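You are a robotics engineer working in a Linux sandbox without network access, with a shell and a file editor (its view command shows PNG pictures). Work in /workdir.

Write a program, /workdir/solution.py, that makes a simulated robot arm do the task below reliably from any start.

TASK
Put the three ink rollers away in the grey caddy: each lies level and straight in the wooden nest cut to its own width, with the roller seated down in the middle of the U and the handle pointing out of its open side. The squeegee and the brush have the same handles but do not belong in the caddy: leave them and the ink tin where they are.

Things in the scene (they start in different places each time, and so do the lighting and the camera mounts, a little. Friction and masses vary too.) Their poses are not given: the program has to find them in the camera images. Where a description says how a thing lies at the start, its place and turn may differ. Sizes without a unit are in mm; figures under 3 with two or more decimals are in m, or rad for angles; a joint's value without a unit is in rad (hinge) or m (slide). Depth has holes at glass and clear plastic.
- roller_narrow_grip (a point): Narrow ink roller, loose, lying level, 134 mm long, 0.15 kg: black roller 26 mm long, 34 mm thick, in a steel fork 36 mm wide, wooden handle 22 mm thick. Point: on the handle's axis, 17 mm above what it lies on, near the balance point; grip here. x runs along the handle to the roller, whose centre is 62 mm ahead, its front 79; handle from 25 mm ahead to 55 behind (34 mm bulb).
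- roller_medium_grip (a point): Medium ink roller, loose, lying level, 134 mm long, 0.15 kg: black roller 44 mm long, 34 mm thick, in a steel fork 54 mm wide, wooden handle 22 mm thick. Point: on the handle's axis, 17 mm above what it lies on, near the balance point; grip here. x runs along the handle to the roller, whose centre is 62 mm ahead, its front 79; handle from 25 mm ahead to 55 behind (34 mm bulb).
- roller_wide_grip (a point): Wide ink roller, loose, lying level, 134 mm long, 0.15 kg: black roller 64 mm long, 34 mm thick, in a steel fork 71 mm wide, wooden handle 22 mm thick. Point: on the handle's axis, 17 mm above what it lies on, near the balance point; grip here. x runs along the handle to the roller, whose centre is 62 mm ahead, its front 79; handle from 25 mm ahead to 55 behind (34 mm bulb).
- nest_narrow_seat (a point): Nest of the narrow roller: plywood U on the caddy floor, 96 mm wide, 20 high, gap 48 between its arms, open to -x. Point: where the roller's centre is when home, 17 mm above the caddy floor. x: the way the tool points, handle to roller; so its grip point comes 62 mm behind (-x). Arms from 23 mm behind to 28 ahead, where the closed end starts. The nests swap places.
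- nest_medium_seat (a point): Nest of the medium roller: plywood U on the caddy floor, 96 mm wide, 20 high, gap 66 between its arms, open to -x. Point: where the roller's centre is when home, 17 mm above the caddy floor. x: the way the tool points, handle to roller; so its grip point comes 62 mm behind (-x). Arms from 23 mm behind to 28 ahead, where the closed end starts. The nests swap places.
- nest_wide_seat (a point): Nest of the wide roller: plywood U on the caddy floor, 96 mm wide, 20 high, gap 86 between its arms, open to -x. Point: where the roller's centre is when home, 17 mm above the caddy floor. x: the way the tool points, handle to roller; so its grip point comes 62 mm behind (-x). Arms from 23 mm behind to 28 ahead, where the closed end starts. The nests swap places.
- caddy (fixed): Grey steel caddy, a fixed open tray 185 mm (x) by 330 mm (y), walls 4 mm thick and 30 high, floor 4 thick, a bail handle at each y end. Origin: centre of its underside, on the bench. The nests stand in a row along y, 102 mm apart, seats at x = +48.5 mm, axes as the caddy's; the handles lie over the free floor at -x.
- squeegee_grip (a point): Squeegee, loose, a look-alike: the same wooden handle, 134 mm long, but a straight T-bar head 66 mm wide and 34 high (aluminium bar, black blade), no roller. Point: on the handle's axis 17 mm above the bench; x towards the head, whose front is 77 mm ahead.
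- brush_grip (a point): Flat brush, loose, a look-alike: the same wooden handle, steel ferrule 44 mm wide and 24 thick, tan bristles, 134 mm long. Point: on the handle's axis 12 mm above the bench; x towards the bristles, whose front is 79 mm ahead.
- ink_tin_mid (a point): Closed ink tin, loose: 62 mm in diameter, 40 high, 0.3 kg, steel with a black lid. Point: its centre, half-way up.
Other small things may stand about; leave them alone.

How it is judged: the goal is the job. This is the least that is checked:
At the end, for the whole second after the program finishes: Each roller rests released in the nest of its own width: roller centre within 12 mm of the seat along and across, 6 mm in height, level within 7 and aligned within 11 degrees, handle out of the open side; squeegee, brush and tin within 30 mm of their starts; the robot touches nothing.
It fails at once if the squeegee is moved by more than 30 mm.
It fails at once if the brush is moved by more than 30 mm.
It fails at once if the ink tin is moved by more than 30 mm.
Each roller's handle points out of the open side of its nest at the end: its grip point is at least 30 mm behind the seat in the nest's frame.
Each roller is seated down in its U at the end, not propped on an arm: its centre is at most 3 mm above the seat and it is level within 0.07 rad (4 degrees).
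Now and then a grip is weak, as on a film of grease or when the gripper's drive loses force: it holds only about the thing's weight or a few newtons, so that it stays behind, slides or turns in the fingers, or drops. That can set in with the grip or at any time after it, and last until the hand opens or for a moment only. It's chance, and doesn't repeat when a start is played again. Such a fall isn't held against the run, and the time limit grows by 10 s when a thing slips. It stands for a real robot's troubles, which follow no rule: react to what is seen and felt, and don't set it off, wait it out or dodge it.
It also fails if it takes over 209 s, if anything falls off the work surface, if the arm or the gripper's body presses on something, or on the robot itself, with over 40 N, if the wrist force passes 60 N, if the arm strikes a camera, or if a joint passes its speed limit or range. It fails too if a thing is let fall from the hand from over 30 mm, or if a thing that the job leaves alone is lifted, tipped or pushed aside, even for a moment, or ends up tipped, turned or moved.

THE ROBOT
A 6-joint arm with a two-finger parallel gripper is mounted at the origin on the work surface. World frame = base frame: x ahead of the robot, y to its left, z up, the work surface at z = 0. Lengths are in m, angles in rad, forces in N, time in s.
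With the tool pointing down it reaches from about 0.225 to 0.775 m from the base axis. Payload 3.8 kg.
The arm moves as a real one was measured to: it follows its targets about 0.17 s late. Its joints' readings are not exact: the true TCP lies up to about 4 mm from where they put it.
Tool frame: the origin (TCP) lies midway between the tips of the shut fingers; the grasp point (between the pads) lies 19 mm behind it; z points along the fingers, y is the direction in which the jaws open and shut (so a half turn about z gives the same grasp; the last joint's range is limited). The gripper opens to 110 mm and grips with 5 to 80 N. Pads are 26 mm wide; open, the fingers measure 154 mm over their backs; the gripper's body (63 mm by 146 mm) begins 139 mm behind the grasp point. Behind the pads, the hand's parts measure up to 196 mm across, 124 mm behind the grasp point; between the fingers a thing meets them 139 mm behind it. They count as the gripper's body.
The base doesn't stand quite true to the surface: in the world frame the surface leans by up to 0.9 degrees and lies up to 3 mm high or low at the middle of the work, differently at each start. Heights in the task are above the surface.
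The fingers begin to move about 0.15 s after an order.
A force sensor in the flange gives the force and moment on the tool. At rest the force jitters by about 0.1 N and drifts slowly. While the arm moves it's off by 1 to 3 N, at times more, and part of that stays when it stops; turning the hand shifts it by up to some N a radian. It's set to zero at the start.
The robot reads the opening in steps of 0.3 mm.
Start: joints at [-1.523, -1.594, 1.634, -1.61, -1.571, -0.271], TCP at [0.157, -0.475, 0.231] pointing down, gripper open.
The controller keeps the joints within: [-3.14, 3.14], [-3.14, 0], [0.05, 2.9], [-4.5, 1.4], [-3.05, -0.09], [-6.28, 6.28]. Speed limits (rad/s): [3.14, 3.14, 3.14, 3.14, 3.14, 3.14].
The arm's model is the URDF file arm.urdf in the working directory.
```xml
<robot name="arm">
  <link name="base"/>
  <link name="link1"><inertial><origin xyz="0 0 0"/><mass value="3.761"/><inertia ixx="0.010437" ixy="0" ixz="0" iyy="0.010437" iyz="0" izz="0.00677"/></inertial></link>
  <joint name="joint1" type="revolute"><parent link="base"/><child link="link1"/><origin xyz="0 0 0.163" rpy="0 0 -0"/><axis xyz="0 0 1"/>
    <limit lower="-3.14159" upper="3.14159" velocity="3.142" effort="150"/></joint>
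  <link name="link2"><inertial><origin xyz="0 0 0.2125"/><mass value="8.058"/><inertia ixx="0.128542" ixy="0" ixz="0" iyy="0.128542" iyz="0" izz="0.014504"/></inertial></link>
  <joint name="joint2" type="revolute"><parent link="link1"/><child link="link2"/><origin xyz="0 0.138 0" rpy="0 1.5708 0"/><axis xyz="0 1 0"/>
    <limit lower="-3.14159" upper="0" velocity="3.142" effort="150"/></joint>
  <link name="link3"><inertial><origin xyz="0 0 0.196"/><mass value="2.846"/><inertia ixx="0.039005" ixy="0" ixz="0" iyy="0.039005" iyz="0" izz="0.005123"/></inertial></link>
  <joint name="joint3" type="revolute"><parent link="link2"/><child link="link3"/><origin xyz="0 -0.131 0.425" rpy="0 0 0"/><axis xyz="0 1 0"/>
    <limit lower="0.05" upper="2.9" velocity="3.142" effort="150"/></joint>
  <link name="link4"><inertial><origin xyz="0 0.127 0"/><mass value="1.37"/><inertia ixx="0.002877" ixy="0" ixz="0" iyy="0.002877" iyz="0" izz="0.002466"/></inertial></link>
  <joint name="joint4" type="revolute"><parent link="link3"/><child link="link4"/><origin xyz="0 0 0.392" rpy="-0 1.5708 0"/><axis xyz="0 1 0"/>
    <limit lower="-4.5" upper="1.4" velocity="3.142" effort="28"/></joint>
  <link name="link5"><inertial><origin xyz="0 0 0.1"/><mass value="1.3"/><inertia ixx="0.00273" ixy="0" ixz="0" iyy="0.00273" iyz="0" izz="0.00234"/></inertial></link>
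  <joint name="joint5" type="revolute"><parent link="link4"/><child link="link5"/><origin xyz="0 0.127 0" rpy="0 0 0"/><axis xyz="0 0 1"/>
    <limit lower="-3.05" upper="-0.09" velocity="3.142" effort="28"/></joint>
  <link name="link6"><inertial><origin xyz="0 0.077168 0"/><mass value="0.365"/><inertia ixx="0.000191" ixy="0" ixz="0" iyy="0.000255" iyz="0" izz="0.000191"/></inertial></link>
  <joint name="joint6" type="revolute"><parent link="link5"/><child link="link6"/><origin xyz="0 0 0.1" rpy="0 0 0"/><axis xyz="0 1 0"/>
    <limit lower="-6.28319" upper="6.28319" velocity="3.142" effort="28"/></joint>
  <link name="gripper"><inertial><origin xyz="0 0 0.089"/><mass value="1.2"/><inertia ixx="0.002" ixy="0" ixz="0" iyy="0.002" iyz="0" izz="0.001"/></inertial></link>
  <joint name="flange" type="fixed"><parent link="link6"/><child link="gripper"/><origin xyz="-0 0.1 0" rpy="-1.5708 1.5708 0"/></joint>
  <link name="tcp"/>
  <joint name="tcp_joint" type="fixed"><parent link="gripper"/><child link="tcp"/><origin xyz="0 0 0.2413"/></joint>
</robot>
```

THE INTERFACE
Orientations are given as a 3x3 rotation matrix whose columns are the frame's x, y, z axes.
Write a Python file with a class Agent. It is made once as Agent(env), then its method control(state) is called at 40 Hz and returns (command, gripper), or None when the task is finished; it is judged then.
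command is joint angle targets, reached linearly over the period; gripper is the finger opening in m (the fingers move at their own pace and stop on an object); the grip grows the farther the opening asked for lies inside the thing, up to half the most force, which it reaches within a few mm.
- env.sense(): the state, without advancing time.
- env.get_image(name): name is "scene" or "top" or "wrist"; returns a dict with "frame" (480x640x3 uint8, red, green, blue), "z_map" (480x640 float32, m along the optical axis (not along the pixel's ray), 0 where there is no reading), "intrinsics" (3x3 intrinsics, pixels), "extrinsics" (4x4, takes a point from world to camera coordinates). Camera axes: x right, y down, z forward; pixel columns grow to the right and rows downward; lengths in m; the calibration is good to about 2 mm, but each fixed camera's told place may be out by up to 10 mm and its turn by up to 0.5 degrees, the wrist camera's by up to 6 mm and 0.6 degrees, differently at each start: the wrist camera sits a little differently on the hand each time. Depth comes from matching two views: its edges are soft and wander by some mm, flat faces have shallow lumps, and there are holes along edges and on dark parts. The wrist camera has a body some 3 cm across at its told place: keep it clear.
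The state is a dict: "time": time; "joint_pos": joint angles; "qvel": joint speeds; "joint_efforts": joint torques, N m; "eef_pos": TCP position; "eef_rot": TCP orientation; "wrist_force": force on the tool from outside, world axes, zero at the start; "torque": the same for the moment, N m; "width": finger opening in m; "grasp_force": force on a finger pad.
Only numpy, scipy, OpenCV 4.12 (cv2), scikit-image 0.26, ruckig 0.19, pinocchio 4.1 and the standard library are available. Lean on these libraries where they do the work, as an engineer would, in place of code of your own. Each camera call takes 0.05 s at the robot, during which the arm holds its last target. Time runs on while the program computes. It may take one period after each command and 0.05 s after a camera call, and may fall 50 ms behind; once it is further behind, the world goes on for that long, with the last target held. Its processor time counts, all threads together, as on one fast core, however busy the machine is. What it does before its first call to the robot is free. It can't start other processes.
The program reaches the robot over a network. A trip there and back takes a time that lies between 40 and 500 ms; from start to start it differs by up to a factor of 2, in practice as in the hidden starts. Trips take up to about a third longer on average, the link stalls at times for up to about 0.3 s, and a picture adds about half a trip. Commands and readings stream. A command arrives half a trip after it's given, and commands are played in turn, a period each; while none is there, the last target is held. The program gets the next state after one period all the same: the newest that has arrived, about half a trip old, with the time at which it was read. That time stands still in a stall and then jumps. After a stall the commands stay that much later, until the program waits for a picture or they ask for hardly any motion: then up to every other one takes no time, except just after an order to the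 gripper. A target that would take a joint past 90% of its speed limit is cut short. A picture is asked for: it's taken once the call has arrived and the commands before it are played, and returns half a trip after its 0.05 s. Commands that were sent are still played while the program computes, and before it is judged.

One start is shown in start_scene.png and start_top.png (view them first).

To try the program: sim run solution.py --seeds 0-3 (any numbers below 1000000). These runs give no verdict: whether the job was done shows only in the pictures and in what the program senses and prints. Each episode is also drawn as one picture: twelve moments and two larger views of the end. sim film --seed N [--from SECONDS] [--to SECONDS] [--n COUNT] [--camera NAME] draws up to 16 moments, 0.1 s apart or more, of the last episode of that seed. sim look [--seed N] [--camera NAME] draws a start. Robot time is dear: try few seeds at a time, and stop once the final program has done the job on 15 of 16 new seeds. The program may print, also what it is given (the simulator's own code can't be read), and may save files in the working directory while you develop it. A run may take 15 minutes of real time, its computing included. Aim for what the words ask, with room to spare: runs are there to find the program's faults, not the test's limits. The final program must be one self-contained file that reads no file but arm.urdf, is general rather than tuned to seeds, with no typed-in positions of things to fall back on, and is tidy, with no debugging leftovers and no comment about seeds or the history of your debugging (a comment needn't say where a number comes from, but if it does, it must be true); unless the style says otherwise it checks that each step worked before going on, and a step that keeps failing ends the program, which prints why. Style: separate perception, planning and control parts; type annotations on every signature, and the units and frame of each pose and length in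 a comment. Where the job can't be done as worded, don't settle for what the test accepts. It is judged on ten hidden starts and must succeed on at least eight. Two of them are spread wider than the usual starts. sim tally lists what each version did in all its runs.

```bash
cd /workdir; ls -la; sim --help; nproc; python3 -V
```

View /workdir/start_scene.png

View /workdir/start_top.png

```text
total 888
drwxr-xr-x  3 agent agent   4096 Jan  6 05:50 .
drwxr-xr-x 23 root  root    4096 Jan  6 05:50 ..
-rw-r--r--  1 agent agent   2853 Jan  1  1970 arm.urdf
drwxr-xr-x  2 agent agent   4096 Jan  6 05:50 pics
-rw-r--r--  1 agent agent 488076 Jan  1  1970 start_scene.png
-rw-r--r--  1 agent agent 399285 Jan  1  1970 start_top.png
usage: sim [-h] {run,look,film,tally} ...

positional arguments:
  {run,look,film,tally}

options:
  -h, --help            show this help message and exit
4
Python 3.13.15
```

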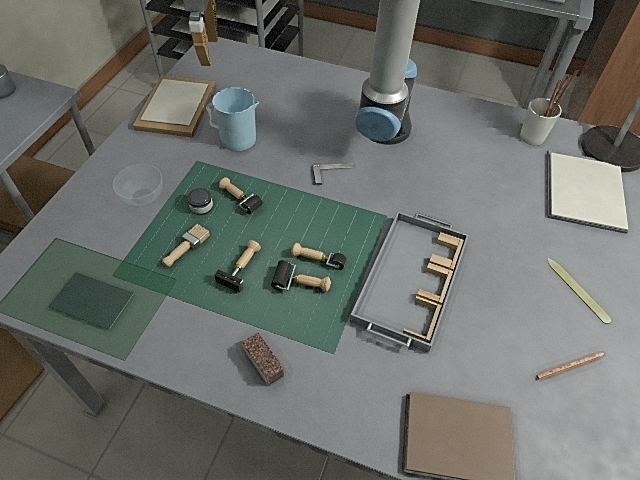

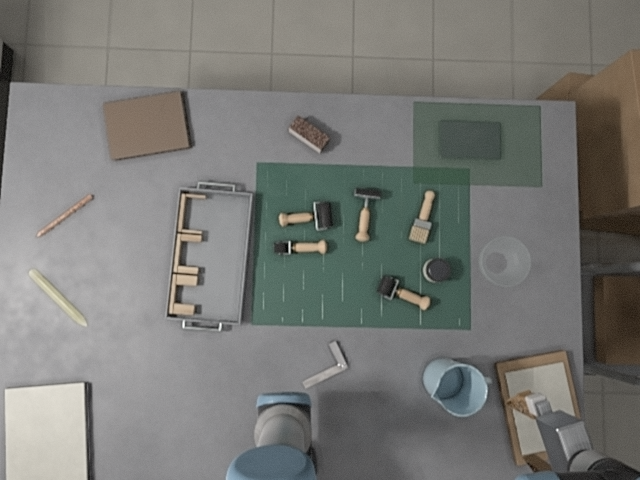

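```bash
cd /workdir; for c in run look film tally; do sim $c --help; done; for s in 1 2 3 4 5 6; do sim look --seed $s --camera top; done; sim look --seed 1 --camera wrist; ls pics; cat arm.urdf | head -5
```

```text
usage: sim run [-h] [--seeds SEEDS] [--film] program

positional arguments:
  program

options:
  -h, --help     show this help message and exit
  --seeds SEEDS
  --film
usage: sim look [-h] [--seed SEED] [--camera CAMERA]

options:
  -h, --help       show this help message and exit
  --seed SEED
  --camera CAMERA
usage: sim film [-h] [--seed SEED] [--from START] [--to STOP] [--n N]
                [--camera CAMERA]

options:
  -h, --help       show this help message and exit
  --seed SEED
  --from START
  --to STOP
  --n N
  --camera CAMERA
usage: sim tally [-h] [program]

positional arguments:
  program

options:
  -h, --help  show this help message and exit
picture: /workdir/pics/look_1.png
picture: /workdir/pics/look_2.png
picture: /workdir/pics/look_3.png
picture: /workdir/pics/look_4.png
picture: /workdir/pics/look_5.png
picture: /workdir/pics/look_6.png
picture: /workdir/pics/look_7.png
look_1.png
look_2.png
look_3.png
look_4.png
look_5.png
look_6.png
look_7.png
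<robot name="arm">
  <link name="base"/>
  <link name="link1"><inertial><origin xyz="0 0 0"/><mass value="3.761"/><inertia ixx="0.010437" ixy="0" ixz="0" iyy="0.010437" iyz="0" izz="0.00677"/></inertial></link>
  <joint name="joint1" type="revolute"><parent link="base"/><child link="link1"/><origin xyz="0 0 0.163" rpy="0 0 -0"/><axis xyz="0 0 1"/>
    <limit lower="-3.14159" upper="3.14159" velocity="3.142" effort="150"/></joint>
```

```bash
cd /workdir; python3 -c "
import cv2,numpy as np
I=[cv2.imread(f'pics/look_{i}.png') for i in range(1,8)]
print([i.shape for i in I])
cv2.imwrite('m.png',np.vstack([np.hstack(I[:3]),np.hstack(I[3:6])]))"
```

View /workdir/m.png

View /workdir/pics/look_7.png

```text
[(480, 640, 3), (480, 640, 3), (480, 640, 3), (480, 640, 3), (480, 640, 3), (480, 640, 3), (480, 640, 3)]
```

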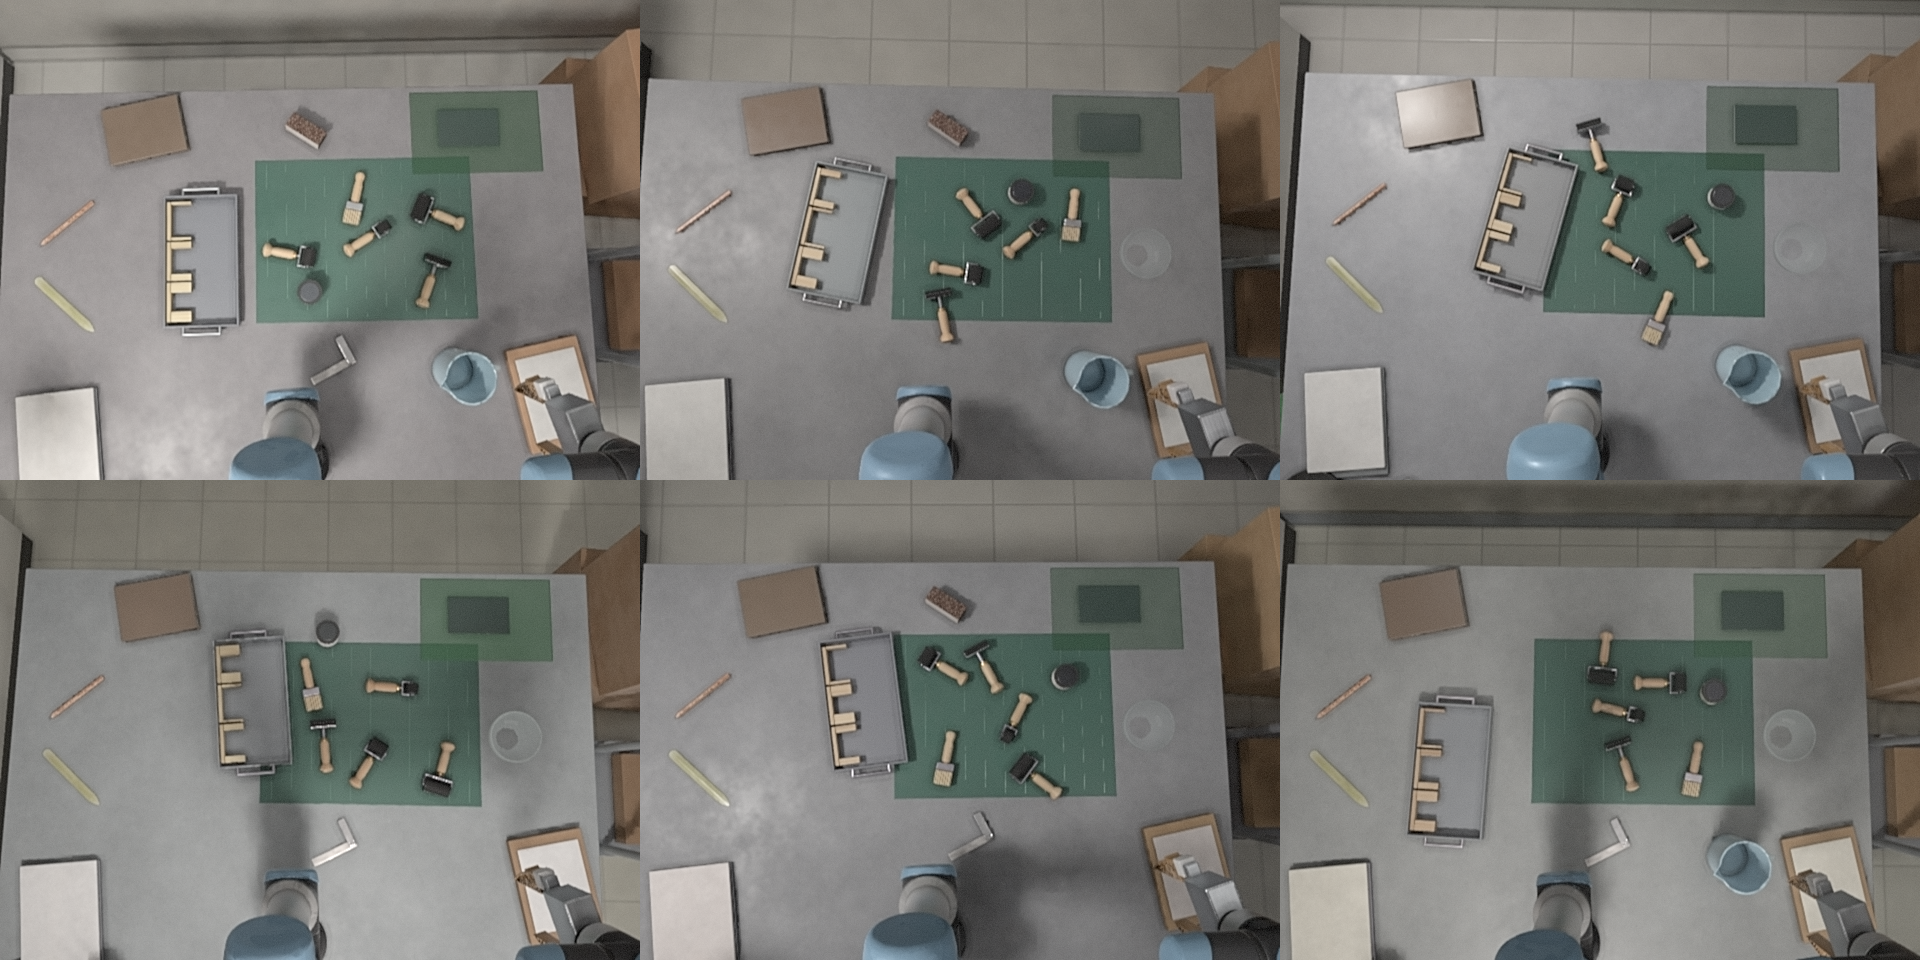

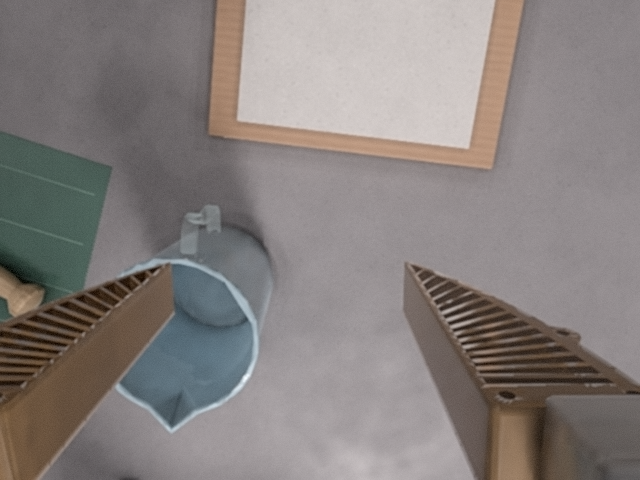

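```bash
cd /workdir; mkdir -p data; cat > probe.py <<'E'
import numpy as np, pinocchio as pin, pickle, time
np.set_printoptions(precision=4,suppress=True,linewidth=150)
class Agent:
    def __init__(s,env):
        s.env=env; s.m=pin.buildModelFromUrdf('arm.urdf'); s.d=s.m.createData(); s.f=s.m.getFrameId('tcp'); s.g=s.run(); s.log=[]
    def ik(s,p,R,q):
        q=q.copy()
        for i in range(100):
            pin.framesForwardKinematics(s.m,s.d,q); T=s.d.oMf[s.f]
            e=np.r_[p-T.translation,pin.log3(R@T.rotation.T)]
            if np.linalg.norm(e)<1e-6:break
            J=pin.computeFrameJacobian(s.m,s.d,q,s.f,pin.LOCAL_WORLD_ALIGNED)
            dq=np.linalg.solve(J,e); q+=dq*min(1,.3/abs(dq).max())
        return q
    def go(s,q1,T,w):
        q0=s.q.copy(); n=int(T*40)
        for i in range(1,n+1):
            u=i/n; s.q=q0+(q1-q0)*(10*u**3-15*u**4+6*u**5); yield s.q,w
        for i in range(25): yield s.q,w
    def run(s):
        st=s.st; s.q=np.array(st['joint_pos']); print(st)
        D={'st':st}
        for c in('top','scene','wrist'): D[c]=s.env.get_image(c); print(c,D[c]['intrinsics'],np.linalg.inv(D[c]['extrinsics']))
        T=np.eye(4);T[:3,:3]=st['eef_rot'];T[:3,3]=st['eef_pos']
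        print('cam in tcp',np.linalg.inv(T)@np.linalg.inv(D['wrist']['extrinsics']))
        D['views']=[]
        for p,yaw,w in [((.5,-.25,.2),0,.11),((.5,-.05,.2),0,.11),((.5,-.05,.1),0,.06),((.5,-.05,.1),np.pi/2,.06),((.5,.2,.2),np.pi/2,.11),((.5,.2,.12),np.pi/2,.11),((.5,.2,.12),-np.pi/2,0.0)]:
            x=np.array([np.cos(yaw),np.sin(yaw),0]);z=np.array([0,0,-1.]);R=np.c_[x,np.cross(z,x),z]
            q=s.ik(np.array(p),R,s.q); print(q)
            yield from s.go(q,max(1.5,abs(q-s.q).max()*1.2),w)
            im=s.env.get_image('wrist'); D['views'].append((im,s.env.sense()))
        D['log']=s.log
        pickle.dump(D,open('data/p_%d.pkl'%(time.time()*1000),'wb'))
    def control(s,st):
        s.st=st
        r=next(s.g,None); s.log.append((st,r)); return r
E
sim run probe.py --seeds 0-1; ls data
```

```text
seed 0: ran (29.66 s, 0.09 s of it while the program computed)
  peaks (forces smoothed over 0.04 s; joint_speed as a share of its limit): {'wrist_N': 1.58, 'joint_speed': 0.49}
  printed:
    {'time': 0.0, 'joint_pos': array([-1.5233, -1.5943,  1.6338, -1.6103, -1.5708, -0.2714]), 'qvel': array([ 0.0009, -0.0009, -0.0025, -0.0007, -0.0019,  0.0001]), 'joint_efforts': array([ -0.1291, -23.2545, -24.5988,  -2.8462,  -0.0122,   0.0026]), 'eef_pos': array([ 0.1567, -0.4748,  0.2311]), 'eef_rot': array([[-0.3135,  0.9496, -0.    ],
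           [ 0.9496,  0.3135,  0.    ],
           [ 0.    ,  0.    , -1.    ]]), 'wrist_force': array([0., 0., 0.]), 'torque': array([-0.0001, -0.001 ,  0.0006]), 'grasp_force': 0.0, 'width': 0.110514}
    top [[489.6201   0.     308.5134]
     [  0.     489.6201 241.9605]
     [  0.       0.       1.    ]] [[-0.0102 -0.9951  0.098   0.4181]
     [-0.9999  0.0108  0.0057 -0.0491]
     [-0.0067 -0.098  -0.9952  1.2293]
     [ 0.      0.      0.      1.    ]]
    scene [[525.3276   0.     315.5657]
     [  0.     525.3276 239.4004]
     [  0.       0.       1.    ]] [[-0.359   0.7486 -0.5573  1.2137]
     [ 0.9331  0.2994 -0.199   0.225 ]
     [ 0.0179 -0.5915 -0.8061  1.0563]
     [ 0.      0.      0.      1.    ]]
    wrist [[482.8304   0.     324.9124]
     [  0.     482.8304 235.1348]
     [  0.       0.       1.    ]] [[-0.95   -0.3049 -0.0678  0.1657]
     [-0.3123  0.9277  0.2044 -0.5466]
     [ 0.0006  0.2153 -0.9765  0.4515]
     [ 0.      0.      0.      1.    ]]
    cam in tcp [[ 0.0012  0.9765  0.2153 -0.071 ]
     [-1.      0.0013 -0.0004 -0.0139]
     [-0.0006 -0.2153  0.9765 -0.2204]
     [ 0.      0.      0.      1.    ]]
    [-0.7057 -1.4455  1.5563 -1.6817 -1.5708  2.4359]
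    [-0.3696 -1.5824  1.7017 -1.6901 -1.5708  2.772 ]
    [-0.3696 -1.5224  1.9045 -1.953  -1.5708  2.772 ]
    [-0.3696 -1.5224  1.9045 -1.953  -1.5708  1.2012]
    [ 0.129  -1.4949  1.6112 -1.6871 -1.5708  1.6998]
    [ 0.129  -1.4537  1.775  -1.8921 -1.5708  1.6998]
    [ 0.129  -1.4537  1.775  -1.8921 -1.5708  4.8414]
seed 1: ran (29.57 s, 0.1 s of it while the program computed)
  peaks (forces smoothed over 0.04 s; joint_speed as a share of its limit): {'wrist_N': 1.29, 'joint_speed': 0.49}
  printed:
    {'time': 0.0, 'joint_pos': array([-1.5233, -1.5943,  1.6338, -1.6103, -1.5708, -0.2713]), 'qvel': array([-0.0008,  0.0002, -0.0024,  0.0004,  0.0022,  0.0021]), 'joint_efforts': array([  0.3129, -23.6303, -24.5642,  -2.8226,   0.0278,   0.006 ]), 'eef_pos': array([ 0.1567, -0.4748,  0.2311]), 'eef_rot': array([[-0.3134,  0.9496,  0.    ],
           [ 0.9496,  0.3134, -0.    ],
           [-0.    ,  0.    , -1.    ]]), 'wrist_force': array([0., 0., 0.]), 'torque': array([0.0115, 0.0077, 0.0043]), 'grasp_force': 0.0, 'width': 0.110514}
    top [[489.6201   0.     308.5134]
     [  0.     489.6201 241.9605]
     [  0.       0.       1.    ]] [[-0.02   -0.9952  0.0954  0.4108]
     [-0.9998  0.0204  0.0027 -0.0258]
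     [-0.0046 -0.0953 -0.9954  1.2459]
     [ 0.      0.      0.      1.    ]]
    scene [[525.3276   0.     315.5657]
     [  0.     525.3276 239.4004]
     [  0.       0.       1.    ]] [[-0.3241  0.7486 -0.5785  1.2304]
     [ 0.946   0.2635 -0.1889  0.2144]
     [ 0.011  -0.6084 -0.7935  1.0004]
     [ 0.      0.      0.      1.    ]]
    wrist [[482.8304   0.     324.9124]
     [  0.     482.8304 235.1348]
     [  0.       0.       1.    ]] [[-0.95   -0.3049 -0.0678  0.1658]
     [-0.3123  0.9277  0.2044 -0.5466]
     [ 0.0006  0.2153 -0.9765  0.4515]
     [ 0.      0.      0.      1.    ]]
    cam in tcp [[ 0.0012  0.9765  0.2154 -0.071 ]
     [-1.      0.0013 -0.0004 -0.0139]
     [-0.0006 -0.2154  0.9765 -0.2204]
     [ 0.      0.      0.      1.    ]]
    [-0.7057 -1.4455  1.5563 -1.6817 -1.5708  2.4359]
    [-0.3696 -1.5824  1.7017 -1.6901 -1.5708  2.772 ]
    [-0.3696 -1.5224  1.9045 -1.953  -1.5708  2.772 ]
    [-0.3696 -1.5224  1.9045 -1.953  -1.5708  1.2012]
    [ 0.129  -1.4949  1.6112 -1.6871 -1.5708  1.6998]
    [ 0.129  -1.4537  1.775  -1.8921 -1.5708  1.6998]
    [ 0.129  -1.4537  1.775  -1.8921 -1.5708  4.8414]
seed 0 drawn, picture: /workdir/pics/film_2_0.png
seed 1 drawn, picture: /workdir/pics/film_2_1.png
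2 run
p_1799214747190.pkl
p_1799214748042.pkl
```

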